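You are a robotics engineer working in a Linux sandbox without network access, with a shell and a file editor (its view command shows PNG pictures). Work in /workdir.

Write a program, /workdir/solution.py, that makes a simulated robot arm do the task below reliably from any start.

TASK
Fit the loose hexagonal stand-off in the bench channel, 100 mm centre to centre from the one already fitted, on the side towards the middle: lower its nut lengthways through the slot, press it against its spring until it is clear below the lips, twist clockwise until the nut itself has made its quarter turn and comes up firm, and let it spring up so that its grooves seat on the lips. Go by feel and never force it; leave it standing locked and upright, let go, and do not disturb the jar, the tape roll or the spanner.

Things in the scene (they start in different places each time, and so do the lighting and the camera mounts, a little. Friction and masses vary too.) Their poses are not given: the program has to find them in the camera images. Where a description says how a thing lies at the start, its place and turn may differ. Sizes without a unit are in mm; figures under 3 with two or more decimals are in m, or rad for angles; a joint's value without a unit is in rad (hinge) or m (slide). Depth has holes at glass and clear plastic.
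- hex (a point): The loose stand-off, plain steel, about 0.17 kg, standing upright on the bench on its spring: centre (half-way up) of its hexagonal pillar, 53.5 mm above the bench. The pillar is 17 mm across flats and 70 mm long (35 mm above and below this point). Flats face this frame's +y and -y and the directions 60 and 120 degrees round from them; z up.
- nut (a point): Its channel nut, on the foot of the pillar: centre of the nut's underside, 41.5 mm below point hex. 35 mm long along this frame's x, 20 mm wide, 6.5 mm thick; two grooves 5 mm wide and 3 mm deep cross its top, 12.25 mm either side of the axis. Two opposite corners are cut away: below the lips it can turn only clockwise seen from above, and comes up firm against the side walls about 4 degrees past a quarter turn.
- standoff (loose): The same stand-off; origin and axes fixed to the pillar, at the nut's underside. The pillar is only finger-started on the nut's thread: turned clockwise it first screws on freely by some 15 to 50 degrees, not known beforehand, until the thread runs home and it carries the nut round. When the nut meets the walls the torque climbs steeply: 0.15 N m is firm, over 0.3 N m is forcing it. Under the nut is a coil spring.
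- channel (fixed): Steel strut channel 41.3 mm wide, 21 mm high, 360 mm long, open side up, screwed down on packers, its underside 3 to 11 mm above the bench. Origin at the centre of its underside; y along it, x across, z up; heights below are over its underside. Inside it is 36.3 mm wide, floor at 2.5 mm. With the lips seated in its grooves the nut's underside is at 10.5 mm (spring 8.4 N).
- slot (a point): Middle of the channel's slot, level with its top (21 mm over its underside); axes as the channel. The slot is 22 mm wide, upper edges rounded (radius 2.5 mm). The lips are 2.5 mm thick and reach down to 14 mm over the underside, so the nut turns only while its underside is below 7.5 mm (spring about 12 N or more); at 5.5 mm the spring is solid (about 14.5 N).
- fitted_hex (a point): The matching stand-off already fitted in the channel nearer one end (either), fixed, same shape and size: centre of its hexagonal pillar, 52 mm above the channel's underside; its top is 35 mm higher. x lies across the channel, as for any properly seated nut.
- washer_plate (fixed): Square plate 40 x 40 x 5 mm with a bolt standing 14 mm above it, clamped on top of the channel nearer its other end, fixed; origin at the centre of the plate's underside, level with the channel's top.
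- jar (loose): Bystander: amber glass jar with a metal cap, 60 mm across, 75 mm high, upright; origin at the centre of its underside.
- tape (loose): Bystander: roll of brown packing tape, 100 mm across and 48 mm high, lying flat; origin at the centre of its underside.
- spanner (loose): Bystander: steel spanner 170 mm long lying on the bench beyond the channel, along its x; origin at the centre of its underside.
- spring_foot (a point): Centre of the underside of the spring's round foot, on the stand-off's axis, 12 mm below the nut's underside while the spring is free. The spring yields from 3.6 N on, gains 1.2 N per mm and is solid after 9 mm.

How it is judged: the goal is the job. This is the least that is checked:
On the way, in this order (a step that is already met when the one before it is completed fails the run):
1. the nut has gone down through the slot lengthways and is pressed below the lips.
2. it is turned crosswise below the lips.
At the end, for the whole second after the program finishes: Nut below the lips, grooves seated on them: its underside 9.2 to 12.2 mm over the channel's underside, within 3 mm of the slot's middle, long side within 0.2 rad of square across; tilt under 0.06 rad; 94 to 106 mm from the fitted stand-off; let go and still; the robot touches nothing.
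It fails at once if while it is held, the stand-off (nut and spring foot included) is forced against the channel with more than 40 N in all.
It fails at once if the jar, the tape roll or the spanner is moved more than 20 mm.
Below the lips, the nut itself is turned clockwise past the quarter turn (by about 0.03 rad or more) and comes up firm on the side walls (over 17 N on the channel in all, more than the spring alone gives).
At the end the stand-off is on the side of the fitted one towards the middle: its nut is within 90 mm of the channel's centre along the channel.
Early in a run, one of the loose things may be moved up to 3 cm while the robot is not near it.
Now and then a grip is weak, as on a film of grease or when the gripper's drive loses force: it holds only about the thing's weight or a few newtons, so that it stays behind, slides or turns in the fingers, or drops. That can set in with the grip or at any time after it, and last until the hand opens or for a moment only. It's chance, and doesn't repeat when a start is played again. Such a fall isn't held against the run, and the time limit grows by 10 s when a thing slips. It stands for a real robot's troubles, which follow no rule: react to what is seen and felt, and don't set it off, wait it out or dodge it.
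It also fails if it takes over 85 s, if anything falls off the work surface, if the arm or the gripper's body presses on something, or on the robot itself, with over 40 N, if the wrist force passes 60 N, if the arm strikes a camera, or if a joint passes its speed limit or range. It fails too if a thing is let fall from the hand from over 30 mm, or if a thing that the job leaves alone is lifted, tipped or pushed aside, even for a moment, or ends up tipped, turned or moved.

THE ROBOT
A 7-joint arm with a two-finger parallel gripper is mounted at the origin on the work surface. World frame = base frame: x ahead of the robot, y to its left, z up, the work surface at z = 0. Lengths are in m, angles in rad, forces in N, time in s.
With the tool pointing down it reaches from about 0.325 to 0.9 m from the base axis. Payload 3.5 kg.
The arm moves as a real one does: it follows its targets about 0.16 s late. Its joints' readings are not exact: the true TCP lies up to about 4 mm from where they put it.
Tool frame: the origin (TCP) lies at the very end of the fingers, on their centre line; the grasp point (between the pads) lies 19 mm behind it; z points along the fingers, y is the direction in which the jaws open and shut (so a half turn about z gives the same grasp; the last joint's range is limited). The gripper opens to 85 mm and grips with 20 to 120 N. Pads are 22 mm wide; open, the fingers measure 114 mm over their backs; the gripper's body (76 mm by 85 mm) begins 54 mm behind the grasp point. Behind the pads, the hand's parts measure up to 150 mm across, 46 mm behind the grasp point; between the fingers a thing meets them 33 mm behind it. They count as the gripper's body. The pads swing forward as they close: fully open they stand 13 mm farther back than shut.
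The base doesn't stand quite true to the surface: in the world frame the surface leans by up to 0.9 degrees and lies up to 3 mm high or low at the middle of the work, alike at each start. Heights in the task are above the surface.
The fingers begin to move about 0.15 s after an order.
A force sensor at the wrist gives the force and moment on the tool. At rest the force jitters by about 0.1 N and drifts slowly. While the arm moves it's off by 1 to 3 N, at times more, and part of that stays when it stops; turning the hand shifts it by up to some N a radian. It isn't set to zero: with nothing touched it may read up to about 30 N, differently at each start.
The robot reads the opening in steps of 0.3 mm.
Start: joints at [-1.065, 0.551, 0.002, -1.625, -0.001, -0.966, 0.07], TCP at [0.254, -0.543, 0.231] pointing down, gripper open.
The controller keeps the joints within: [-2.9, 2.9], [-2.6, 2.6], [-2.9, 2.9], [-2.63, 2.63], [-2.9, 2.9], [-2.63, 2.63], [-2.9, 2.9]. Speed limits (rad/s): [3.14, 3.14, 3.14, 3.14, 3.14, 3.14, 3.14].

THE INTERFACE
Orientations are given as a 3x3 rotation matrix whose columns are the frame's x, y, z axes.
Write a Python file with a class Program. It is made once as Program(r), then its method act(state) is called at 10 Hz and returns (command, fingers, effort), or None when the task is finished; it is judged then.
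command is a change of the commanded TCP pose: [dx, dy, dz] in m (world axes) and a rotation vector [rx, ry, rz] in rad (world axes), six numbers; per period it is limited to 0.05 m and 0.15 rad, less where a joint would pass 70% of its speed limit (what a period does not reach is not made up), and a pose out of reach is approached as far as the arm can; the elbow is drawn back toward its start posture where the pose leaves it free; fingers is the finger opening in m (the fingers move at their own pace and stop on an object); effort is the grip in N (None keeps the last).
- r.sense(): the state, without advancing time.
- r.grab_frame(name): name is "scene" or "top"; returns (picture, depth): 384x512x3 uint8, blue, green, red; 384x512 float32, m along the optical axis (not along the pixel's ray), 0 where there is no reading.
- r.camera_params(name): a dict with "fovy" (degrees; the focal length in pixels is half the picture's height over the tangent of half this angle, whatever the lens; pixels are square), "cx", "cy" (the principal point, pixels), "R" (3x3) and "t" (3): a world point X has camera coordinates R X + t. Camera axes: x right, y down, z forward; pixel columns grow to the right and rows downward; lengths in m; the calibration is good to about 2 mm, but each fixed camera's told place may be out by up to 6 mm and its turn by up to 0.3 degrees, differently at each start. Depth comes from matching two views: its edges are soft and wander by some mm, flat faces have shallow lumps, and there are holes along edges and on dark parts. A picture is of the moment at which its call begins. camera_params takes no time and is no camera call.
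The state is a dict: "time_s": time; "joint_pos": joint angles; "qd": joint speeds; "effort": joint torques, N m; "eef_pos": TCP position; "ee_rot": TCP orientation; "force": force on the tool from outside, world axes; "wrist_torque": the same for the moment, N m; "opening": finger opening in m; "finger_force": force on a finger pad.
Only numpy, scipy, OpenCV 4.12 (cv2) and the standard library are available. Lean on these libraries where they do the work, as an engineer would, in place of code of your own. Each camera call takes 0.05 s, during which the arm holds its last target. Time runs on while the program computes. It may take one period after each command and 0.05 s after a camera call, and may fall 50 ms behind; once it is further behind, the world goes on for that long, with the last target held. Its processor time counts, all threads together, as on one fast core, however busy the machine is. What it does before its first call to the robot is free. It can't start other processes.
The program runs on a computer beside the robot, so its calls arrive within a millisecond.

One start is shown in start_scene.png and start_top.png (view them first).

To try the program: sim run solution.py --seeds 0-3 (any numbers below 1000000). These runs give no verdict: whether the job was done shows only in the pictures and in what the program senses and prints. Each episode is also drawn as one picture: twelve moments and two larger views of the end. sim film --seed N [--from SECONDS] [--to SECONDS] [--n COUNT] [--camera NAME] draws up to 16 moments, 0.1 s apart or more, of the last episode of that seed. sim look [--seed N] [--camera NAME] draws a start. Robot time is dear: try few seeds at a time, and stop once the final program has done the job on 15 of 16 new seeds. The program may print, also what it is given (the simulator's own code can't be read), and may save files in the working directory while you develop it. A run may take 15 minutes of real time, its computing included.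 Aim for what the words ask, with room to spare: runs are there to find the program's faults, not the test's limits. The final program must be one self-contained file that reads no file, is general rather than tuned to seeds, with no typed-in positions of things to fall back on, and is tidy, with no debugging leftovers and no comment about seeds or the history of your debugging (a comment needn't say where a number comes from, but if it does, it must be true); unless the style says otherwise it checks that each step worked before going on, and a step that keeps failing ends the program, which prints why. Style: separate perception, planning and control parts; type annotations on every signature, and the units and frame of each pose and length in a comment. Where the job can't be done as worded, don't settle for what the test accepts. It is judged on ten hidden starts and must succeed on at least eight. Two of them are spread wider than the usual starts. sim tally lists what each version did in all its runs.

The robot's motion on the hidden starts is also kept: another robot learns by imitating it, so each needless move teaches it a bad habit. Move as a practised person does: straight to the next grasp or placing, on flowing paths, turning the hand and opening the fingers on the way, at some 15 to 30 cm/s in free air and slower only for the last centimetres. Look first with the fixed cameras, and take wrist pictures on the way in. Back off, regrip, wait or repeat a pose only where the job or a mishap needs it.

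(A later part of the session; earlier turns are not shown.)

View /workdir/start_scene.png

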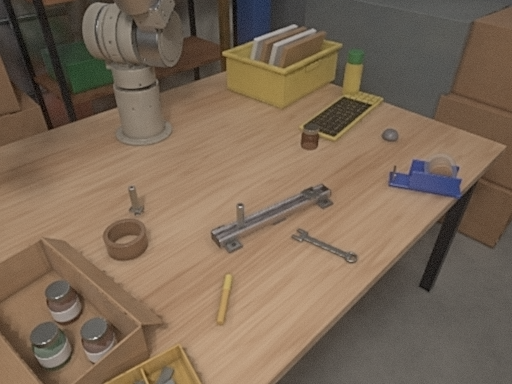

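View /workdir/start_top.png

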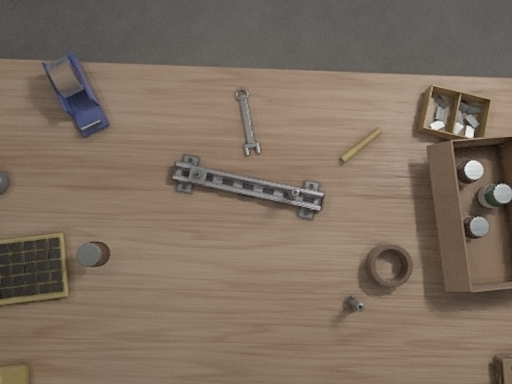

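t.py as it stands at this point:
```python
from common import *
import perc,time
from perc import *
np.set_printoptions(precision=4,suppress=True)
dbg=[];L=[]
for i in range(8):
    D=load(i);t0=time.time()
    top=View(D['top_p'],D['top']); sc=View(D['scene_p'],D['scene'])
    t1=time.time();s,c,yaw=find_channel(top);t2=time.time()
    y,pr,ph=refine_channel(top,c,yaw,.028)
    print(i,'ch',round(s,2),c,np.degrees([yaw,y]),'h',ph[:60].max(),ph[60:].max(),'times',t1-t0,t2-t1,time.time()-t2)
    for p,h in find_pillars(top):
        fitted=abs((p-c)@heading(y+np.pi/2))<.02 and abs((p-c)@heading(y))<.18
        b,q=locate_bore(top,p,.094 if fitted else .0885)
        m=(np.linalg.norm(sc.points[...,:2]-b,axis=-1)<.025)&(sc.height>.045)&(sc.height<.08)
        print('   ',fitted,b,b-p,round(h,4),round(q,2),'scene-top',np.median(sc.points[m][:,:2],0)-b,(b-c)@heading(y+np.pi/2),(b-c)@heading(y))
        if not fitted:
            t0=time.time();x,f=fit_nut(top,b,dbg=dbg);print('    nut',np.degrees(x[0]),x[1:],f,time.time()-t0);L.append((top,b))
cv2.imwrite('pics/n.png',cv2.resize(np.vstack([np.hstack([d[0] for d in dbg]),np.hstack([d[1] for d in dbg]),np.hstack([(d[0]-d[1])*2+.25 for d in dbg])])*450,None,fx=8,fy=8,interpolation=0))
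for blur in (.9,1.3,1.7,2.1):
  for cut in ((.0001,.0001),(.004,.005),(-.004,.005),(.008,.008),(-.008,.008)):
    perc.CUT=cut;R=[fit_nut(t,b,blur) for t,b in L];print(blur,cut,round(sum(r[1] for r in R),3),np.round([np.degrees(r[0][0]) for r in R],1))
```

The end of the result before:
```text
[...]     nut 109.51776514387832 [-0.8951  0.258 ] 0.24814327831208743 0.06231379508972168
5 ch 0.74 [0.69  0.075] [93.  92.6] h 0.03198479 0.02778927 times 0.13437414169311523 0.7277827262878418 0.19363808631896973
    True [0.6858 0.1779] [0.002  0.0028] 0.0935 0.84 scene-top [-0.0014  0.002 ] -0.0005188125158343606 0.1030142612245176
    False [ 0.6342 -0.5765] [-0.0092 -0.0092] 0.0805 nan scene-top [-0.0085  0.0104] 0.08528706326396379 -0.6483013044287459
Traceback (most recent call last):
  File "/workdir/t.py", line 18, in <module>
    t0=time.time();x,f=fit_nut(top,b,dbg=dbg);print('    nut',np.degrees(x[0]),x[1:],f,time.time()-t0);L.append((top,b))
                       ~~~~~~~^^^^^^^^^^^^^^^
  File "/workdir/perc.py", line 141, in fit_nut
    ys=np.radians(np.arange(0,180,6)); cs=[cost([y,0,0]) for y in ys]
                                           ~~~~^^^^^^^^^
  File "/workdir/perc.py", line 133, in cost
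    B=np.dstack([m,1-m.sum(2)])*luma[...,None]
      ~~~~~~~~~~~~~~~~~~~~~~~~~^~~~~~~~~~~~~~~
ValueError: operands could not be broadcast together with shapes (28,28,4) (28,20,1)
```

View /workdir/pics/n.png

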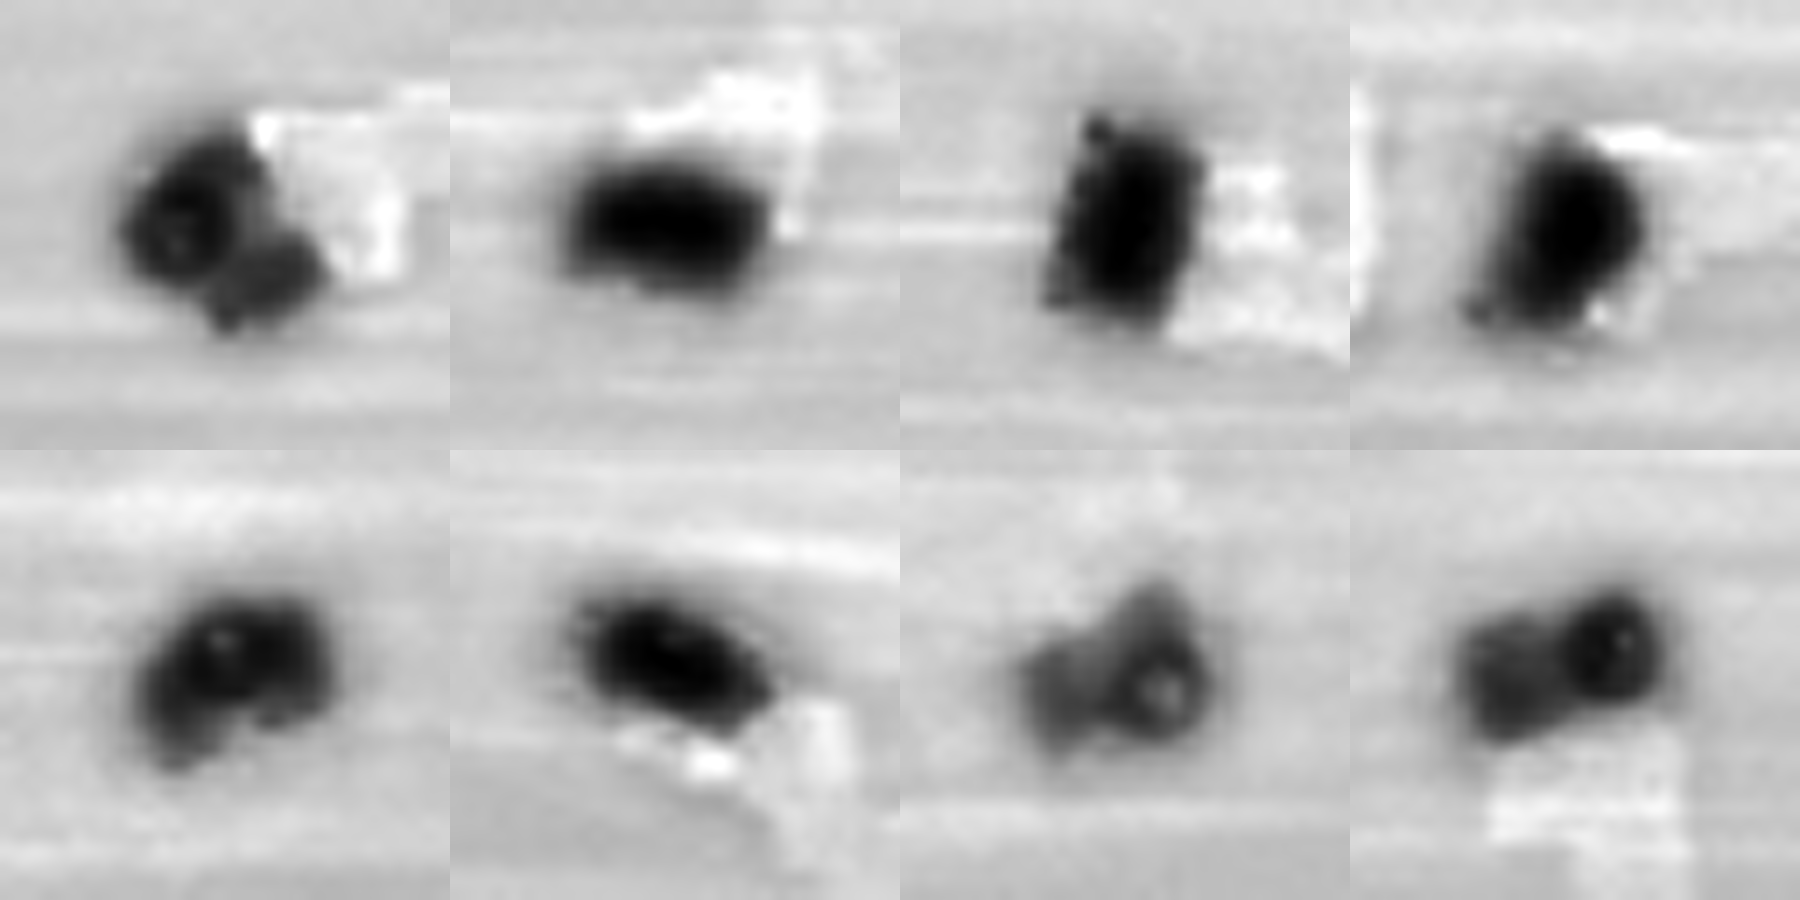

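```bash
cd /workdir; sed -i 's/^        m=(np.linalg.norm(sc.points/        if not q>.7: continue\n&/' t.py; python3 t.py
```

View /workdir/pics/n.png

```text
0 ch 0.53 [0.64 0.07] [72.  73.2] h 0.024386816 0.021069694 times 0.10987162590026855 0.6494019031524658 0.18279075622558594
    True [ 0.6074 -0.042 ] [0.0012 0.0016] 0.087 0.9 scene-top [-0.0041 -0.0068] -0.0012078592019042957 -0.11663511766658134
    False [0.4987 0.1216] [0.0008 0.0024] 0.0867 0.87 scene-top [-0.0079 -0.0032] 0.15020230778197816 0.008568462244903326
    nut 29.17650994752574 [-0.1821  0.4966] 0.11105122331341365 0.041677236557006836
1 ch 0.59 [0.645 0.01 ] [105.  105.6] h 0.02551672 0.022902137 times 0.1119687557220459 0.6547064781188965 0.17151737213134766
    True [0.6226 0.1022] [0.0012 0.002 ] 0.089 0.87 scene-top [ 0.0066 -0.0125] -0.0032159044943367437 0.09482291532357967
    False [ 0.5271 -0.0194] [-0.0004  0.    ] 0.0848 0.88 scene-top [ 0.0076 -0.0118] 0.12145959809814248 0.003341765821270437
    nut 79.01743771441691 [-0.5344  0.7809] 0.1468686194055936 0.033051490783691406
2 ch 0.71 [ 0.65 -0.02] [75.  75.9] h 0.03039242 0.028191928 times 0.07732605934143066 0.659156084060669 0.17668509483337402
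    True [0.6792 0.09  ] [0.0028 0.002 ] 0.0922 0.88 scene-top [-0.0024 -0.0041] -0.0015529081004678163 0.11383686578652041
    False [0.4507 0.0074] [0.0004 0.    ] 0.0846 0.92 scene-top [-0.002  -0.0025] 0.20000828179488644 -0.02199619989856
    nut 164.13272922717516 [0.3312 1.516 ] 0.13298119062429636 0.038135528564453125
3 ch 0.64 [0.555 0.125] [81.  82.4] h 0.026248828 0.024731237 times 0.08201193809509277 0.6543684005737305 0.1779491901397705
    True [0.5683 0.2228] [0.002  0.0044] 0.092 0.84 scene-top [-0.002  -0.0047] -0.00020750805360023535 0.09870083324597918
    False [ 0.5292 -0.1072] [ 0.0024 -0.0004] 0.0839 0.9 scene-top [ 0.0012 -0.0072] -0.005090381059258991 -0.23356812651977255
    nut 157.28880787788665 [-1.6653  0.2249] 0.16657687418631312 0.044243574142456055
4 ch 0.77 [ 0.645 -0.07 ] [75.  75.3] h 0.032007903 0.030098539 times 0.11500859260559082 0.6565923690795898 0.17416048049926758
    True [ 0.6214 -0.1686] [ 0.002  -0.0052] 0.0956 0.84 scene-top [ 0.0028 -0.0034] -0.0022320493854047995 -0.10140227337831444
    False [ 0.5638 -0.0029] [0.0036 0.002 ] 0.0839 0.9 scene-top [ 0.0005 -0.0047] 0.09561274568680386 0.044314465576120364
    nut 109.51776514387832 [-0.8951  0.258 ] 0.24814327831208743 0.03393864631652832
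5 ch 0.74 [0.69  0.075] [93.  92.6] h 0.03198479 0.02778927 times 0.08705687522888184 0.6593143939971924 0.17751097679138184
    True [0.6858 0.1779] [0.002  0.0028] 0.0935 0.84 scene-top [-0.0014  0.002 ] -0.0005188125158343606 0.1030142612245176
    False [ 0.5251 -0.0102] [0.0008 0.0004] 0.086 0.87 scene-top [0.0005 0.0013] 0.16862834915250277 -0.07761106880726402
    nut 70.79005035170847 [-0.3944  0.4711] 0.2592270837011178 0.0330204963684082
6 ch 0.57 [0.575 0.07 ] [87.  85.9] h 0.025692968 0.023958739 times 0.11447668075561523 0.657782793045044 0.17060279846191406
    True [0.5854 0.185 ] [0.0008 0.0044] 0.0917 0.89 scene-top [ 0.0047 -0.0012] -0.002108322442683155 0.11548616018859768
    False [ 0.4663 -0.1509] [ 0.     -0.0004] 0.0875 0.94 scene-top [ 0.0047 -0.0007] 0.09267928195561297 -0.22808580717789312
    nut 120.87714894120764 [-0.8574  0.5534] 0.08766920215971652 0.042043209075927734
7 ch 0.73 [0.645 0.045] [81.  80.6] h 0.031269323 0.027886137 times 0.06992459297180176 0.6740012168884277 0.18770241737365723
    True [ 0.6296 -0.058 ] [0.0016 0.0012] 0.0943 0.89 scene-top [0.002  0.0011] -0.001658922398357738 -0.10410235383476774
    False [ 0.5313 -0.1646] [-0.0008 -0.0016] 0.0875 0.9 scene-top [0.0019 0.0006] 0.0778973362506594 -0.22533126943294293
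    nut 108.62889966923845 [0.0096 1.881 ] 0.19610337902851546 0.03922629356384277
0.9 (0.0001, 0.0001) 2.383 [ 31.3  81.1 166.6 159.5 112.5  73.4 120.8 108.8]
0.9 (0.004, 0.005) 2.399 [ 30.1  79.2 165.5 158.6 110.3  71.7 120.5 109.1]
0.9 (-0.004, 0.005) 2.588 [ 31.8  83.1 166.6 161.2 115.2  75.2 123.5 110.7]
0.9 (0.008, 0.008) 2.925 [ 26.   75.3 160.8 155.7 106.7  65.  118.6 111.5]
0.9 (-0.008, 0.008) 3.345 [ 33.3  89.9 173.6 166.5 121.5  82.  128.3 114.9]
1.3 (0.0001, 0.0001) 1.276 [ 31.7  81.6 167.1 159.2 112.4  73.4 122.1 109.7]
1.3 (0.004, 0.005) 1.297 [ 30.   79.3 165.  158.7 111.4  71.2 122.3 108.3]
1.3 (-0.004, 0.005) 1.445 [ 33.1  83.9 168.9 161.7 116.2  76.2 123.7 112.6]
1.3 (0.008, 0.008) 1.687 [ 24.6  74.8 160.7 155.3 105.8  66.  118.6 110.5]
1.3 (-0.008, 0.008) 2.024 [ 36.8  91.1 176.7 168.2 121.6  81.9 129.1 114.7]
1.7 (0.0001, 0.0001) 0.703 [ 32.   82.1 167.2 159.5 113.   72.9 122.4 109.4]
1.7 (0.004, 0.005) 0.7 [ 30.1  80.3 165.6 158.7 111.1  70.7 121.1 109.4]
1.7 (-0.004, 0.005) 0.82 [ 33.1  84.4 169.5 161.6 116.5  75.7 124.7 111.1]
1.7 (0.008, 0.008) 0.954 [ 23.2  74.6 162.1 154.7 104.7  65.6 119.1 106.5]
1.7 (-0.008, 0.008) 1.221 [ 37.   91.  176.7 168.3 123.1  81.5 131.8 116.1]
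2.1 (0.0001, 0.0001) 0.562 [ 32.8  83.  167.8 159.  113.2  71.5 122.8 110.1]
2.1 (0.004, 0.005) 0.53 [ 31.9  80.9 166.  157.2 111.5  69.6 121.1 108.2]
2.1 (-0.004, 0.005) 0.621 [ 35.2  85.9 170.3 161.6 116.1  73.9 125.7 111.6]
2.1 (0.008, 0.008) 0.656 [ 25.7  75.8 161.2 153.3 106.5  65.1 118.4 105.4]
2.1 (-0.008, 0.008) 0.853 [ 39.3  93.  177.3 165.8 124.3  80.6 132.1 115.6]
[ WARN:0@8.692] global loadsave.cpp:1063 imwrite_ Unsupported depth image for selected encoder is fallbacked to CV_8U.
```

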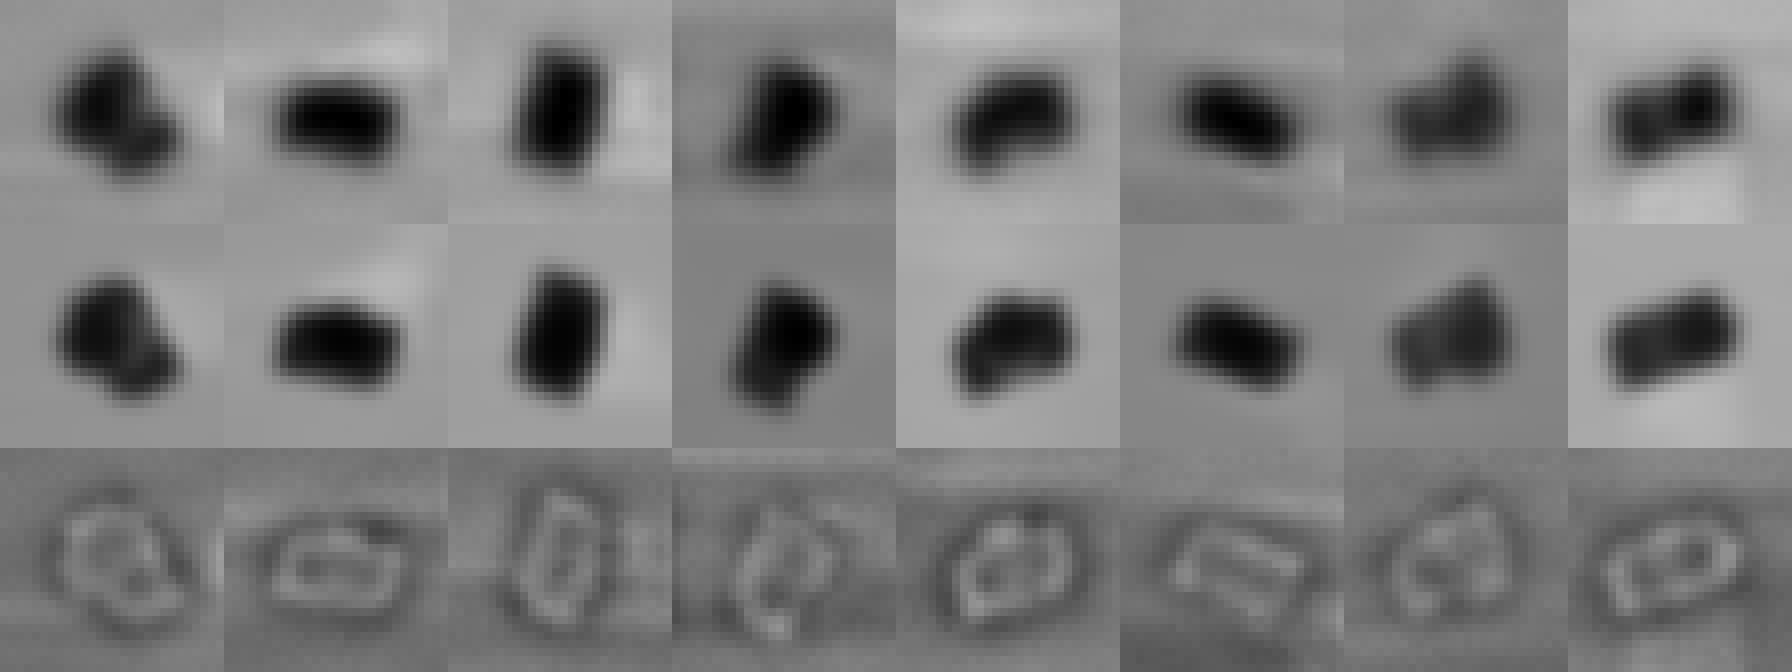

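```bash
cd /workdir; cat perc.py > e1.py; cat >> e1.py <<'E'
import pickle
def down(yaw): c,s=np.cos(yaw),np.sin(yaw); return np.array([[c,s,0],[s,-c,0],[0,0,-1.]])
def yaw_of(R): return np.arctan2(R[1,0],R[0,0])
class Program:
    def __init__(s,r):
        s.r=r; s.log=[]; s.frames=[]; s.g=s.run(); s.tag=''
        st=r.sense(); s.p=st['eef_pos'].copy(); s.R=st['ee_rot'].copy(); s.open=.085; s.eff=40; s.yaw=yaw_of(s.R)
    def act(s,st):
        s.st=st; s.log.append(dict(st,cp=s.p.copy(),cR=s.R.copy(),tag=s.tag))
        try: return next(s.g)
        except StopIteration:
            pickle.dump((s.log,s.frames,{c:s.r.camera_params(c) for c in('top','scene')}),open('/workdir/data/e1.pkl','wb')); return None
    def snap(s,cams=('scene','top')):
        for c in cams: s.frames.append((s.tag,c,s.r.sense(),s.r.grab_frame(c)))
    def step(s,p,yaw):
        R=down(yaw); c=np.r_[p-s.p,Rotation.from_matrix(R@s.R.T).as_rotvec()]; s.p=np.array(p);s.R=R;s.yaw=yaw
        return c,s.open,s.eff
    def move(s,p,yaw,T,snap=0):
        p0,y0=s.p.copy(),s.yaw;n=int(T*10)
        for i in range(1,n+1):
            u=i/n;u=u*u*(3-2*u)
            if snap and i%snap==0: s.snap()
            yield s.step(p0+(p-p0)*u,y0+(yaw-y0)*u)
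    def hold(s,n):
        for i in range(n): yield s.step(s.p,s.yaw)
    def run(s):
        r=s.r; s.tag='bg'; s.snap();s.snap()
        top=View(r.camera_params('top'),[r.grab_frame('top') for _ in range(3)])
        _,c,yaw=find_channel(top); y,_,_=refine_channel(top,c,yaw,.028)
        for p,h in find_pillars(top):
            fitted=abs((p-c)@heading(y+np.pi/2))<.02 and abs((p-c)@heading(y))<.18
            b,q=locate_bore(top,p,.094 if fitted else .0885)
            if q>.7:
                if fitted: F=b
                else: L=b
        ny=fit_nut(top,L,1.8)[0][0]
        tgt=F+heading(y)*.1*np.sign((c-F)@heading(y))
        print(L,F,np.degrees([ny,y]),tgt)
        s.tag='rest'; yield from s.hold(4)
        s.tag='go'; zb=top.bench_z(L)
        yield from s.move(np.r_[L,zb+.13],ny,3.5,4)
        yield from s.hold(6); s.tag='above'; s.snap()
        err=s.p-s.st['eef_pos']; print('err',err)
        s.open=.05
        s.tag='down'; yield from s.move(np.r_[L,zb+.055]+err,ny,1.2)
        yield from s.hold(5); s.tag='around'; s.snap(); s.open=0; s.eff=60
        s.tag='close'; yield from s.hold(12); s.snap()
        s.tag='lift'; yield from s.move(s.p+[0,0,.05],ny,.8); yield from s.hold(5); s.snap()
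        s.tag='carry'; yield from s.move(np.r_[tgt,s.p[2]-err[2]]+err,y,1.5); yield from s.hold(8); s.tag='over'; s.snap()
        f0=s.st['force'].copy(); s.tag='lower'
        for i in range(150):
            f=s.st['force']-f0
            if f[2]>12.5 or np.linalg.norm(f)>18: break
            h=s.st['eef_pos'][2]-zb
            v=.002 if h>.085 else (.0006 if f[2]<3 else .0003)
            yield s.step(s.p+np.r_[np.clip(f[:2]*3e-5,-3e-4,3e-4),-v],s.yaw)
        s.tag='pressed'; yield from s.hold(6); s.snap()
        print('h',s.st['eef_pos'][2]-zb,s.st['force']-f0)
        if s.st['eef_pos'][2]-zb>.064: return
        s.tag='twist'; t0=s.st['wrist_torque'].copy(); y0=s.yaw
        for i in range(220):
            f=s.st['force']-f0; tq=s.st['wrist_torque']-t0
            if tq[2]>.13 or np.linalg.norm(f)>25 or y0-s.yaw>2.7: break
            w=.03 if y0-s.yaw<1.7 else .008
            yield s.step(s.p+np.r_[np.clip(f[:2]*4e-5,-5e-4,5e-4),np.clip((f[2]-13.2)*5e-5,-2e-4,2e-4)],s.yaw-w)
        s.tag='firm'; yield from s.hold(8); s.snap()
        s.tag='back'; yield from s.move(s.p,s.yaw+.03,.5)
        s.tag='rise'
        for i in range(40):
            f=s.st['force']-f0
            if f[2]<1: break
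            yield s.step(s.p+np.r_[np.clip(f[:2]*4e-5,-5e-4,5e-4),.0003],s.yaw)
        yield from s.hold(4);s.open=.045; s.tag='open'; yield from s.hold(8)
        yield from s.move(s.p+[0,0,.08],s.yaw,1); yield from s.hold(3); s.snap()
E
sim run e1.py --seeds 5; ls pics
cat > l.py <<'E'
import pickle,numpy as np,sys
from scipy.spatial.transform import Rotation as Ro
np.set_printoptions(precision=2,suppress=True,linewidth=220,floatmode='fixed')
log,fr,_=pickle.load(open(sys.argv[1],'rb'))
f0=log[0]['force'];t0=log[0]['wrist_torque']
for k,l in enumerate(log):
    if l['tag']=='lower' and log[k-1]['tag']!='lower': f0=l['force'];t0=l['wrist_torque']
    if l['tag'] in('twist','go') and k%2 and log[min(k+15,len(log)-1)]['tag']==l['tag']: continue
    R=l['ee_rot']
    print(f"{l['time_s']:.2f} {l['tag'][:4]}",' '.join('%.1f'%x for x in l['eef_pos']*1e3),'e',' '.join('%.1f'%x for x in (l['eef_pos']-l['cp'])*1e3),'y %.1f'%np.degrees(np.arctan2(R[1,0],R[0,0])),'r',' '.join('%.0f'%x for x in Ro.from_matrix(R@l['cR'].T).as_rotvec()*1e3),'F',' '.join('%.1f'%x for x in l['force']-f0),'T',' '.join('%.0f'%x for x in (l['wrist_torque']-t0)*1e3),'o %.1f %.0f'%(l['opening']*1e3,l['finger_force']))
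E
python3 l.py data/e1.pkl
```

```text
seed 5: ran (19.42 s, 0.87 s of it while the program computed)
  peaks (forces smoothed over 0.04 s; joint_speed as a share of its limit): {'wrist_N': 20.74, 'joint_speed': 0.43}
  printed:
    [ 0.52912703 -0.10733931] [0.56797016 0.22291159] [156.61360123  82.4       ] [0.55474452 0.12379004]
    err [-0.0008442   0.00400369 -0.00715744]
    h 0.07171358271052228 [-4.60213268  1.89202249 22.52918376]
seed 5 drawn, picture: /workdir/pics/film_9_5.png
1 run
all_scene.png
all_top.png
c.png
d.png
film_9_5.png
n.png
z.png
0.00  253.5 -539.4 224.2 e 0.0 0.0 0.0 y -64.9 r 0 0 0 F 0.0 0.0 0.0 T 0 0 0 o 85.5 0
1.32 rest 253.7 -539.7 224.1 e 0.3 -0.2 -0.1 y -64.9 r 12 5 0 F 0.2 0.4 -0.3 T -1 -20 -9 o 85.5 0
1.42 rest 253.9 -540.8 225.9 e 0.4 -1.4 1.7 y -64.9 r 2 1 -0 F 0.3 -0.6 -0.4 T -2 -19 -14 o 85.0 0
1.52 rest 253.9 -541.9 228.9 e 0.5 -2.5 4.7 y -64.9 r -6 -3 -1 F 0.2 -0.2 0.0 T 1 -15 -12 o 85.0 0
1.62 rest 254.3 -542.7 230.3 e 0.9 -3.2 6.1 y -64.9 r -10 -5 -1 F 0.4 0.1 0.0 T 4 -18 -16 o 85.0 0
1.82 go 254.3 -542.5 230.7 e -1.8 -7.1 7.4 y -64.5 r -12 -5 -30 F 0.2 -0.4 -0.2 T -8 -10 -8 o 85.0 0
2.12 go 260.0 -534.7 229.5 e -3.5 -10.9 8.9 y -60.4 r -13 -7 -61 F 0.1 -0.6 -0.0 T -23 6 17 o 85.0 0
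2.32 go 267.1 -523.2 226.6 e -7.9 -17.5 10.1 y -54.4 r -12 -8 -119 F -0.3 -0.7 -0.3 T -1 -29 41 o 85.0 0
2.62 go 282.5 -499.6 222.0 e -7.5 -17.6 10.8 y -42.3 r -11 -11 -120 F 0.1 -0.7 0.4 T -81 -8 114 o 85.0 0
2.82 go 295.4 -479.2 216.9 e -12.7 -25.4 12.1 y -31.7 r -8 -13 -187 F 0.7 -0.9 0.7 T -34 -32 202 o 85.0 0
3.12 go 318.1 -444.1 209.8 e -10.3 -22.2 12.2 y -13.8 r -5 -15 -160 F -0.8 -1.7 0.3 T -84 -21 354 o 85.0 0
3.32 go 335.0 -417.8 203.4 e -15.5 -30.5 13.6 y -0.2 r -1 -15 -232 F -1.0 -1.3 1.8 T -29 -56 451 o 85.0 0
3.62 go 361.9 -375.9 194.5 e -11.7 -24.8 12.9 y 20.2 r 4 -15 -200 F -1.5 -1.4 -0.3 T -91 -44 575 o 85.0 0
3.82 go 380.8 -346.8 187.7 e -16.4 -32.7 14.4 y 34.1 r 7 -12 -288 F 0.1 -1.2 -1.2 T -22 -102 645 o 85.0 0
4.12 go 409.1 -302.6 178.2 e -11.5 -25.2 13.3 y 54.6 r 10 -10 -260 F -0.8 -1.2 0.2 T -62 -66 704 o 85.0 0
4.32 go 427.9 -273.8 171.9 e -15.3 -32.0 15.0 y 68.5 r 11 -7 -334 F -0.3 -1.2 0.6 T 29 -123 715 o 85.0 0
4.62 go 454.5 -231.8 162.3 e -10.1 -23.2 12.9 y 88.9 r 12 -2 -276 F 0.2 -1.0 -0.1 T -8 -93 682 o 85.0 0
4.82 go 471.2 -206.3 156.6 e -12.6 -28.0 14.0 y 102.2 r 11 1 -314 F -0.2 -0.4 -1.7 T 76 -117 642 o 85.0 0
4.92 go 480.3 -191.5 153.1 e -12.2 -26.7 13.6 y 109.7 r 11 3 -306 F 0.3 -0.2 -1.2 T 79 -119 602 o 85.0 0
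5.12 go 492.4 -171.0 148.1 e -8.0 -18.8 11.4 y 119.8 r 10 6 -240 F 0.5 -0.8 0.1 T 41 -80 552 o 85.0 0
5.22 go 498.3 -162.7 146.3 e -9.3 -21.7 12.1 y 124.5 r 9 6 -259 F 0.9 -1.5 0.5 T 78 -95 529 o 85.0 0
5.32 go 505.4 -151.9 143.9 e -8.5 -20.6 12.0 y 129.8 r 9 6 -253 F 1.0 -0.6 -0.1 T 84 -110 494 o 85.0 0
5.42 go 511.8 -141.6 141.5 e -7.3 -18.6 11.4 y 135.0 r 8 7 -238 F 1.4 -0.6 -0.4 T 116 -114 453 o 85.0 0
5.62 go 519.8 -128.4 138.4 e -3.6 -12.1 9.8 y 141.5 r 8 9 -183 F 0.6 -1.5 -0.5 T 53 -77 406 o 85.0 0
5.72 go 523.2 -123.0 137.4 e -3.3 -11.6 9.9 y 144.1 r 8 9 -181 F 0.9 -0.0 0.3 T 116 -103 393 o 85.0 0
5.82 go 526.6 -118.3 136.3 e -1.9 -9.9 9.5 y 146.7 r 7 9 -164 F 0.7 -1.1 0.9 T 101 -89 371 o 85.0 0
5.92 go 529.0 -114.5 135.4 e -0.1 -7.2 8.8 y 148.6 r 6 9 -140 F 0.6 -0.6 0.2 T 120 -99 362 o 85.0 0
6.02 go 529.9 -112.4 134.7 e 0.8 -5.1 8.1 y 149.6 r 6 10 -123 F 0.9 -0.4 -0.3 T 135 -96 346 o 85.0 0
6.12 go 529.8 -111.9 134.2 e 0.7 -4.5 7.6 y 150.0 r 6 12 -116 F 1.0 -0.6 -0.4 T 111 -103 354 o 85.0 0
6.22 go 529.7 -111.7 134.0 e 0.6 -4.3 7.4 y 150.1 r 6 13 -114 F 0.7 -0.8 -0.1 T 89 -92 351 o 85.0 0
6.32 go 529.9 -111.5 133.9 e 0.8 -4.2 7.3 y 150.1 r 7 13 -113 F 0.7 -0.7 -0.3 T 111 -94 350 o 85.0 0
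6.42 go 529.9 -111.4 133.8 e 0.8 -4.1 7.2 y 150.1 r 7 13 -113 F 0.8 -0.6 -0.2 T 106 -96 356 o 85.0 0
6.52 go 530.0 -111.3 133.7 e 0.8 -4.0 7.2 y 150.1 r 7 13 -113 F 0.9 -0.6 -0.2 T 112 -91 346 o 85.0 0
6.72 down 530.1 -111.3 133.6 e 1.0 -4.0 8.6 y 150.2 r 7 12 -113 F 0.8 -1.0 0.0 T 96 -95 358 o 85.0 0
6.82 down 530.2 -111.3 132.6 e 1.2 -4.3 12.1 y 150.1 r 7 12 -113 F 0.9 -0.8 0.2 T 95 -95 352 o 79.5 0
6.92 down 530.3 -111.3 129.4 e 1.3 -4.6 15.7 y 150.1 r 7 11 -113 F 0.8 -0.8 -0.1 T 101 -90 347 o 66.0 0
7.02 down 530.2 -110.9 123.6 e 1.3 -4.6 18.4 y 150.1 r 7 12 -113 F 1.1 -0.8 -0.3 T 111 -78 341 o 51.3 0
7.12 down 530.0 -110.3 115.9 e 1.2 -4.5 20.2 y 150.1 r 7 12 -113 F 0.3 -1.3 0.1 T 98 -84 345 o 50.1 0
7.22 down 529.9 -109.8 106.9 e 1.2 -4.5 21.4 y 150.1 r 8 13 -113 F 0.6 -1.0 0.2 T 96 -84 347 o 50.1 0
7.32 down 529.9 -109.3 97.2 e 1.3 -4.5 21.9 y 150.1 r 8 13 -113 F 0.5 -0.5 0.4 T 94 -81 337 o 50.1 0
7.42 down 529.8 -108.8 87.2 e 1.3 -4.4 21.5 y 150.1 r 8 13 -113 F 0.5 -1.0 0.3 T 117 -83 346 o 50.1 0
7.52 down 529.4 -108.3 77.4 e 1.0 -4.3 20.2 y 150.2 r 8 13 -113 F 0.8 -0.4 -0.0 T 114 -97 345 o 50.1 0
7.62 down 529.0 -107.8 68.5 e 0.7 -4.2 18.0 y 150.2 r 8 14 -113 F 0.6 -1.4 -0.6 T 108 -89 341 o 50.1 0
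7.72 down 529.1 -107.5 61.2 e 0.8 -4.1 15.2 y 150.2 r 8 14 -113 F 0.8 -0.8 -0.3 T 97 -79 336 o 50.1 0
7.82 down 529.0 -107.3 55.8 e 0.8 -3.9 11.4 y 150.2 r 8 14 -113 F 0.5 -0.7 -0.9 T 119 -78 347 o 50.1 0
7.92 down 529.1 -107.2 53.0 e 0.8 -3.9 8.6 y 150.1 r 7 13 -113 F 1.0 -0.8 -0.4 T 98 -86 339 o 50.1 0
8.02 down 529.3 -107.3 52.2 e 1.0 -4.0 7.8 y 150.1 r 7 12 -113 F 0.9 -0.4 -0.1 T 111 -88 347 o 50.1 0
8.12 down 529.5 -107.4 52.1 e 1.2 -4.0 7.7 y 150.1 r 7 12 -113 F 0.8 -0.8 -0.1 T 111 -87 341 o 50.1 0
8.22 down 529.5 -107.4 52.0 e 1.2 -4.0 7.6 y 150.1 r 7 12 -113 F 0.6 -0.7 -0.2 T 101 -74 343 o 50.1 0
8.32 down 529.5 -107.4 51.8 e 1.3 -4.0 7.4 y 150.1 r 7 11 -113 F 0.9 -0.6 0.0 T 114 -90 346 o 50.1 0
8.52 clos 529.6 -107.3 51.6 e 1.3 -3.9 7.2 y 150.2 r 7 11 -113 F 0.8 -0.5 -0.1 T 107 -102 358 o 50.1 0
8.62 clos 529.4 -107.3 51.6 e 1.1 -4.0 7.2 y 150.1 r 7 12 -113 F 0.8 -0.4 -0.3 T 113 -96 346 o 44.1 0
8.72 clos 529.4 -107.4 51.6 e 1.1 -4.0 7.2 y 150.1 r 7 12 -113 F 1.0 -0.6 -0.0 T 99 -91 352 o 29.4 0
8.82 clos 529.4 -107.3 51.6 e 1.2 -4.0 7.2 y 150.1 r 7 12 -113 F 1.0 -0.9 1.5 T -46 -126 339 o 16.1 58
8.92 clos 529.4 -107.4 51.6 e 1.2 -4.0 7.2 y 150.1 r 7 12 -113 F 1.0 -1.0 0.5 T 41 -109 348 o 16.1 58
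9.02 clos 529.4 -107.4 51.6 e 1.1 -4.0 7.2 y 150.1 r 7 12 -113 F 1.0 -0.9 0.7 T 78 -146 354 o 16.1 58
9.12 clos 529.4 -107.3 51.6 e 1.1 -4.0 7.2 y 150.1 r 7 12 -113 F 1.2 -0.8 0.9 T 75 -182 349 o 16.1 58
9.22 clos 529.4 -107.3 51.6 e 1.1 -4.0 7.2 y 150.1 r 7 12 -113 F 1.2 -1.0 0.8 T 64 -204 342 o 16.1 58
9.32 clos 529.4 -107.3 51.6 e 1.1 -4.0 7.2 y 150.1 r 7 12 -113 F 1.2 -0.8 0.8 T 66 -213 350 o 16.1 58
9.42 clos 529.4 -107.3 51.6 e 1.1 -4.0 7.2 y 150.1 r 7 12 -113 F 1.5 -0.8 1.1 T 66 -231 348 o 16.1 58
9.52 clos 529.4 -107.3 51.6 e 1.1 -4.0 7.2 y 150.1 r 7 12 -113 F 1.4 -0.9 1.0 T 67 -248 345 o 16.1 58
9.62 clos 529.4 -107.3 51.6 e 1.1 -4.0 7.2 y 150.1 r 7 12 -113 F 1.4 -0.9 1.1 T 63 -267 345 o 16.1 58
9.82 lift 529.2 -107.3 51.6 e 0.9 -3.9 5.1 y 150.1 r 7 13 -113 F 1.5 -1.0 -0.7 T 58 -272 344 o 16.1 58
9.92 lift 527.6 -106.9 52.0 e -0.6 -3.6 -0.2 y 150.1 r 8 17 -113 F 0.5 -0.4 -2.7 T 113 -86 349 o 16.1 58
10.02 lift 527.7 -107.0 56.1 e -0.6 -3.7 -4.1 y 150.1 r 8 16 -113 F 0.8 -0.9 -2.3 T 94 -118 357 o 16.1 58
10.12 lift 528.6 -107.2 63.5 e 0.3 -3.9 -5.9 y 150.1 r 7 14 -113 F 1.2 -0.4 -2.3 T 120 -111 356 o 16.1 58
10.22 lift 529.1 -107.4 72.5 e 0.8 -4.0 -6.1 y 150.1 r 7 13 -113 F 1.2 -0.7 -2.2 T 113 -119 352 o 16.1 58
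10.32 lift 529.4 -107.4 81.6 e 1.1 -4.1 -5.0 y 150.1 r 7 12 -113 F 0.6 -0.3 -2.1 T 110 -108 352 o 16.1 58
10.42 lift 529.5 -107.4 90.0 e 1.2 -4.1 -2.3 y 150.1 r 7 11 -113 F 0.8 -0.2 -2.0 T 124 -93 338 o 16.1 58
10.52 lift 529.6 -107.5 96.4 e 1.3 -4.1 2.0 y 150.1 r 7 11 -113 F 0.2 -0.3 -1.9 T 144 -84 344 o 16.1 58
10.62 lift 529.5 -107.4 100.0 e 1.3 -4.1 5.6 y 150.1 r 7 11 -113 F 0.9 -0.6 -2.1 T 100 -91 353 o 16.1 58
10.72 lift 529.2 -107.3 100.9 e 0.9 -4.0 6.5 y 150.1 r 7 12 -113 F 1.0 -0.8 -2.1 T 102 -105 353 o 16.1 58
10.82 lift 528.9 -107.3 101.1 e 0.7 -3.9 6.7 y 150.1 r 7 13 -113 F 0.7 -0.7 -2.1 T 96 -93 345 o 16.1 58
10.92 lift 529.1 -107.3 101.4 e 0.8 -4.0 7.0 y 150.1 r 7 13 -113 F 0.8 -0.7 -1.9 T 88 -110 347 o 16.1 58
11.02 lift 529.2 -107.3 101.6 e 0.9 -4.0 7.2 y 150.1 r 7 12 -113 F 0.6 -0.8 -2.0 T 91 -104 356 o 16.1 58
11.22 carr 529.2 -107.3 101.7 e 0.6 -6.9 7.3 y 150.0 r 7 12 -99 F 1.0 -1.1 -2.2 T 70 -105 356 o 16.1 58
11.32 carr 529.3 -105.5 101.6 e -0.2 -13.4 7.2 y 149.2 r 7 12 -67 F 0.9 -1.0 -2.4 T 44 -104 360 o 16.1 58
11.42 carr 530.0 -99.5 101.6 e -0.9 -20.2 7.2 y 147.2 r 8 12 -30 F 0.7 -1.1 -1.9 T 53 -98 371 o 16.1 58
11.52 carr 531.2 -89.0 101.6 e -1.6 -26.2 7.2 y 143.8 r 9 11 4 F 0.9 -1.0 -2.2 T 44 -106 399 o 16.1 58
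11.62 carr 532.9 -74.6 101.6 e -2.1 -31.2 7.1 y 139.3 r 10 10 33 F 1.2 -0.7 -1.4 T 44 -97 427 o 16.1 58
11.72 carr 534.9 -56.8 101.5 e -2.4 -34.8 7.1 y 133.7 r 11 9 56 F 0.1 -2.0 -1.7 T 45 -89 461 o 16.1 58
11.82 carr 537.2 -36.5 101.4 e -2.6 -37.2 7.0 y 127.3 r 12 8 71 F -0.4 -1.5 -1.4 T 59 -110 506 o 16.1 58
11.92 carr 539.7 -14.6 101.3 e -2.7 -38.3 6.9 y 120.4 r 13 7 80 F 1.0 -1.8 -1.3 T 65 -109 545 o 16.1 58
12.02 carr 542.2 8.3 101.2 e -2.7 -38.2 6.8 y 113.2 r 14 5 82 F 0.4 -1.5 -1.5 T 67 -118 596 o 16.1 58
12.12 carr 544.6 31.1 101.1 e -2.7 -36.8 6.7 y 106.0 r 15 4 76 F 2.0 -0.5 -1.5 T 61 -150 644 o 16.1 58
12.22 carr 546.9 53.2 101.0 e -2.5 -34.1 6.6 y 99.1 r 15 2 64 F 1.5 -0.9 -0.7 T 76 -144 666 o 16.1 58
12.32 carr 549.1 73.7 100.8 e -2.2 -30.1 6.4 y 92.7 r 15 1 45 F -0.4 0.2 -1.7 T 79 -121 675 o 16.1 58
12.42 carr 550.9 91.7 100.7 e -1.8 -24.9 6.3 y 87.1 r 15 -0 18 F 1.1 -0.6 -1.2 T 73 -120 697 o 16.1 58
12.52 carr 552.3 106.5 100.5 e -1.3 -18.4 6.1 y 82.5 r 15 -1 -15 F 0.2 -0.7 -2.2 T 75 -120 711 o 16.1 58
12.62 carr 553.3 117.2 100.4 e -0.6 -10.6 6.0 y 79.2 r 15 -1 -55 F 0.7 -0.3 -2.0 T 80 -129 719 o 16.1 58
12.72 carr 553.8 123.0 100.4 e -0.1 -4.8 6.0 y 77.3 r 15 -2 -88 F 0.5 0.3 -2.1 T 115 -122 719 o 16.1 58
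12.82 carr 554.1 123.6 100.6 e 0.2 -4.2 6.2 y 76.4 r 14 -2 -105 F 0.1 -0.9 -2.0 T -10 -100 712 o 16.1 58
12.92 carr 554.3 124.2 101.0 e 0.4 -3.5 6.5 y 76.1 r 14 -2 -110 F 0.1 -0.7 -2.2 T 64 -113 707 o 16.1 58
13.02 carr 554.6 124.1 101.3 e 0.7 -3.7 6.9 y 76.0 r 14 -2 -112 F 0.2 -1.1 -2.1 T 26 -121 709 o 16.1 58
13.12 carr 554.7 123.7 101.6 e 0.8 -4.1 7.2 y 75.9 r 14 -3 -113 F 0.2 -0.9 -2.3 T 21 -122 707 o 16.1 58
13.22 carr 554.8 123.7 101.6 e 0.9 -4.1 7.2 y 75.9 r 14 -3 -113 F 0.2 -1.1 -2.3 T 28 -121 710 o 16.1 58
13.32 carr 554.8 123.7 101.6 e 0.9 -4.1 7.2 y 75.9 r 14 -3 -113 F 0.2 -0.9 -2.3 T 20 -121 713 o 16.1 58
13.42 carr 554.8 123.7 101.6 e 0.9 -4.1 7.2 y 75.9 r 14 -3 -113 F 0.2 -1.0 -2.3 T 15 -121 716 o 16.1 58
13.62 lowe 554.9 123.8 101.6 e 1.0 -4.0 9.2 y 75.9 r 14 -4 -113 F 0.0 0.0 0.0 T 0 0 0 o 16.1 58
13.72 lowe 555.0 123.8 100.4 e 1.1 -4.0 10.0 y 75.9 r 14 -4 -113 F 0.1 -0.3 -0.3 T -5 -12 16 o 16.1 58
13.82 lowe 555.1 123.9 99.0 e 1.2 -3.9 10.6 y 75.9 r 14 -4 -113 F 0.2 -0.0 0.1 T 16 -18 4 o 16.1 58
13.92 lowe 555.0 123.9 97.0 e 1.1 -3.9 10.6 y 75.9 r 14 -4 -113 F 0.2 -0.0 0.3 T -17 2 9 o 16.1 58
14.02 lowe 554.9 123.8 94.8 e 1.0 -4.0 10.4 y 75.9 r 14 -4 -113 F 0.3 0.0 0.4 T 2 -5 8 o 16.1 58
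14.12 lowe 554.9 123.8 92.6 e 1.0 -4.0 10.2 y 75.9 r 14 -4 -113 F -0.1 0.2 0.5 T -5 3 -5 o 16.1 58
14.22 lowe 554.9 123.8 90.6 e 1.0 -4.1 10.2 y 75.9 r 14 -3 -113 F -0.1 0.2 0.3 T 0 -8 2 o 16.1 58
14.32 lowe 554.9 123.8 88.6 e 1.0 -4.0 10.2 y 75.9 r 14 -3 -113 F 0.3 -0.1 0.1 T 1 -14 6 o 16.1 58
14.42 lowe 554.9 123.8 86.6 e 1.0 -4.0 10.2 y 75.9 r 14 -3 -113 F 0.4 -0.1 0.2 T -3 6 1 o 16.1 58
14.52 lowe 554.9 123.8 84.6 e 0.9 -4.0 10.2 y 75.9 r 14 -3 -113 F -0.1 0.2 0.3 T -5 6 -6 o 16.1 58
14.62 lowe 554.9 123.8 82.6 e 1.0 -4.0 10.2 y 75.9 r 14 -3 -113 F 0.2 0.1 0.3 T 15 -2 -2 o 16.1 58
14.72 lowe 554.9 123.8 80.6 e 1.0 -4.0 10.2 y 75.9 r 14 -3 -113 F 0.2 0.0 0.3 T -3 11 2 o 16.1 58
14.82 lowe 554.9 123.8 79.1 e 1.0 -4.1 9.3 y 75.9 r 14 -3 -113 F -1.1 -0.1 5.1 T 73 230 7 o 16.1 59
14.92 lowe 554.9 123.8 77.9 e 1.0 -4.1 8.4 y 75.9 r 14 -3 -113 F -1.1 0.3 6.4 T 94 261 9 o 16.1 59
15.02 lowe 554.9 123.8 77.3 e 1.1 -4.1 8.0 y 75.9 r 14 -4 -113 F -1.3 0.5 7.4 T 93 285 3 o 16.1 59
15.12 lowe 554.9 123.8 76.6 e 1.1 -4.1 7.7 y 75.9 r 14 -3 -113 F -1.5 0.4 7.7 T 111 254 -1 o 16.1 59
15.22 lowe 554.9 123.8 76.0 e 1.1 -4.1 7.4 y 75.9 r 14 -3 -113 F -1.5 0.3 8.3 T 122 219 4 o 16.1 59
15.32 lowe 554.9 123.8 75.8 e 1.2 -4.1 7.5 y 75.9 r 14 -3 -113 F -1.3 0.4 8.6 T 134 226 2 o 16.1 59
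15.42 lowe 554.9 123.8 75.5 e 1.2 -4.1 7.5 y 75.9 r 14 -4 -113 F -1.2 0.4 8.6 T 116 224 -1 o 16.1 59
15.52 lowe 554.9 123.8 75.3 e 1.3 -4.1 7.6 y 75.9 r 14 -4 -113 F -1.5 0.4 8.9 T 130 230 3 o 16.1 59
15.62 lowe 554.9 123.8 75.0 e 1.3 -4.2 7.6 y 75.9 r 14 -4 -113 F -1.3 0.7 9.1 T 120 223 -8 o 16.1 59
15.72 lowe 554.9 123.8 74.7 e 1.3 -4.2 7.6 y 75.9 r 14 -4 -113 F -1.3 0.4 9.6 T 129 233 5 o 16.1 59
15.82 lowe 554.9 123.8 74.5 e 1.4 -4.2 7.7 y 75.9 r 14 -4 -113 F -1.2 0.3 9.9 T 118 217 4 o 16.1 59
15.92 lowe 554.9 123.8 74.2 e 1.4 -4.2 7.7 y 75.9 r 14 -4 -113 F -1.6 0.3 10.1 T 119 241 6 o 16.1 59
16.02 lowe 554.9 123.8 74.0 e 1.5 -4.2 7.8 y 75.9 r 14 -4 -113 F -1.3 0.3 10.5 T 110 242 -0 o 16.1 59
16.12 lowe 554.9 123.8 73.7 e 1.5 -4.2 7.8 y 75.9 r 14 -4 -113 F -1.5 0.3 10.8 T 120 240 3 o 16.1 60
16.22 lowe 554.9 123.8 73.4 e 1.5 -4.2 7.8 y 75.9 r 14 -4 -113 F -1.3 0.3 10.9 T 123 233 9 o 16.1 60
16.32 lowe 554.9 123.8 73.2 e 1.6 -4.2 7.9 y 75.9 r 14 -4 -113 F -1.3 0.2 11.1 T 135 291 11 o 16.1 60
16.42 lowe 553.9 124.0 72.5 e 0.6 -4.1 7.5 y 75.9 r 13 -2 -113 F -1.2 -0.5 -1.9 T -28 540 16 o 16.1 59
16.52 lowe 553.9 124.0 71.5 e 0.6 -4.1 7.1 y 75.9 r 14 -3 -113 F 0.4 -0.3 -0.1 T -26 -19 4 o 16.1 60
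16.62 lowe 554.2 124.0 71.3 e 0.9 -4.0 7.5 y 75.9 r 14 -3 -113 F 0.5 0.1 -0.0 T 0 -34 -3 o 16.1 60
16.72 lowe 554.0 124.0 71.0 e 0.8 -4.1 7.8 y 75.9 r 14 -3 -113 F 0.1 0.1 0.3 T 3 1 4 o 16.1 60
16.82 lowe 554.1 124.1 70.5 e 0.9 -4.0 7.9 y 75.9 r 14 -3 -113 F -0.1 -0.1 0.3 T -12 29 5 o 16.1 60
16.92 lowe 554.3 124.1 70.2 e 1.1 -4.0 8.2 y 75.9 r 14 -4 -113 F -0.0 -0.1 0.4 T -11 11 8 o 16.1 60
17.02 lowe 554.3 124.2 69.8 e 1.1 -3.9 8.4 y 75.9 r 14 -4 -113 F -0.1 0.1 0.6 T -17 19 -5 o 16.1 60
17.12 lowe 554.4 124.2 69.2 e 1.1 -3.9 8.4 y 75.9 r 14 -4 -113 F -0.0 -0.2 0.3 T -14 24 -4 o 16.1 60
17.22 lowe 554.3 124.1 68.7 e 1.1 -4.0 8.5 y 75.9 r 14 -4 -113 F -0.9 0.5 4.8 T 66 212 -7 o 16.1 60
17.32 lowe 554.3 124.2 68.5 e 1.1 -4.0 8.6 y 75.9 r 14 -4 -113 F -2.3 0.9 10.6 T 177 434 -5 o 16.1 61
17.42 lowe 554.4 124.2 68.4 e 1.2 -4.0 8.8 y 75.9 r 14 -4 -113 F -3.2 1.2 14.3 T 223 595 9 o 16.1 61
17.52 pres 554.4 124.2 68.4 e 1.2 -4.0 8.8 y 75.9 r 14 -4 -113 F -3.6 1.4 17.5 T 271 705 10 o 16.1 62
17.62 pres 554.4 124.2 68.3 e 1.3 -4.0 8.7 y 75.9 r 14 -4 -113 F -4.3 1.6 20.3 T 321 803 6 o 16.1 62
17.72 pres 554.4 124.2 68.3 e 1.3 -4.0 8.7 y 75.9 r 14 -4 -113 F -4.5 1.8 22.4 T 360 870 13 o 16.1 62
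17.82 pres 554.4 124.2 68.3 e 1.3 -4.0 8.7 y 75.9 r 14 -4 -113 F -4.6 1.7 22.5 T 359 876 11 o 16.1 62
17.92 pres 554.4 124.2 68.3 e 1.3 -4.0 8.7 y 75.9 r 14 -4 -113 F -4.5 1.7 22.5 T 352 871 3 o 16.1 62
18.02 pres 554.4 124.2 68.3 e 1.3 -4.0 8.7 y 75.9 r 14 -4 -113 F -4.5 1.7 22.5 T 349 877 6 o 16.1 62
```

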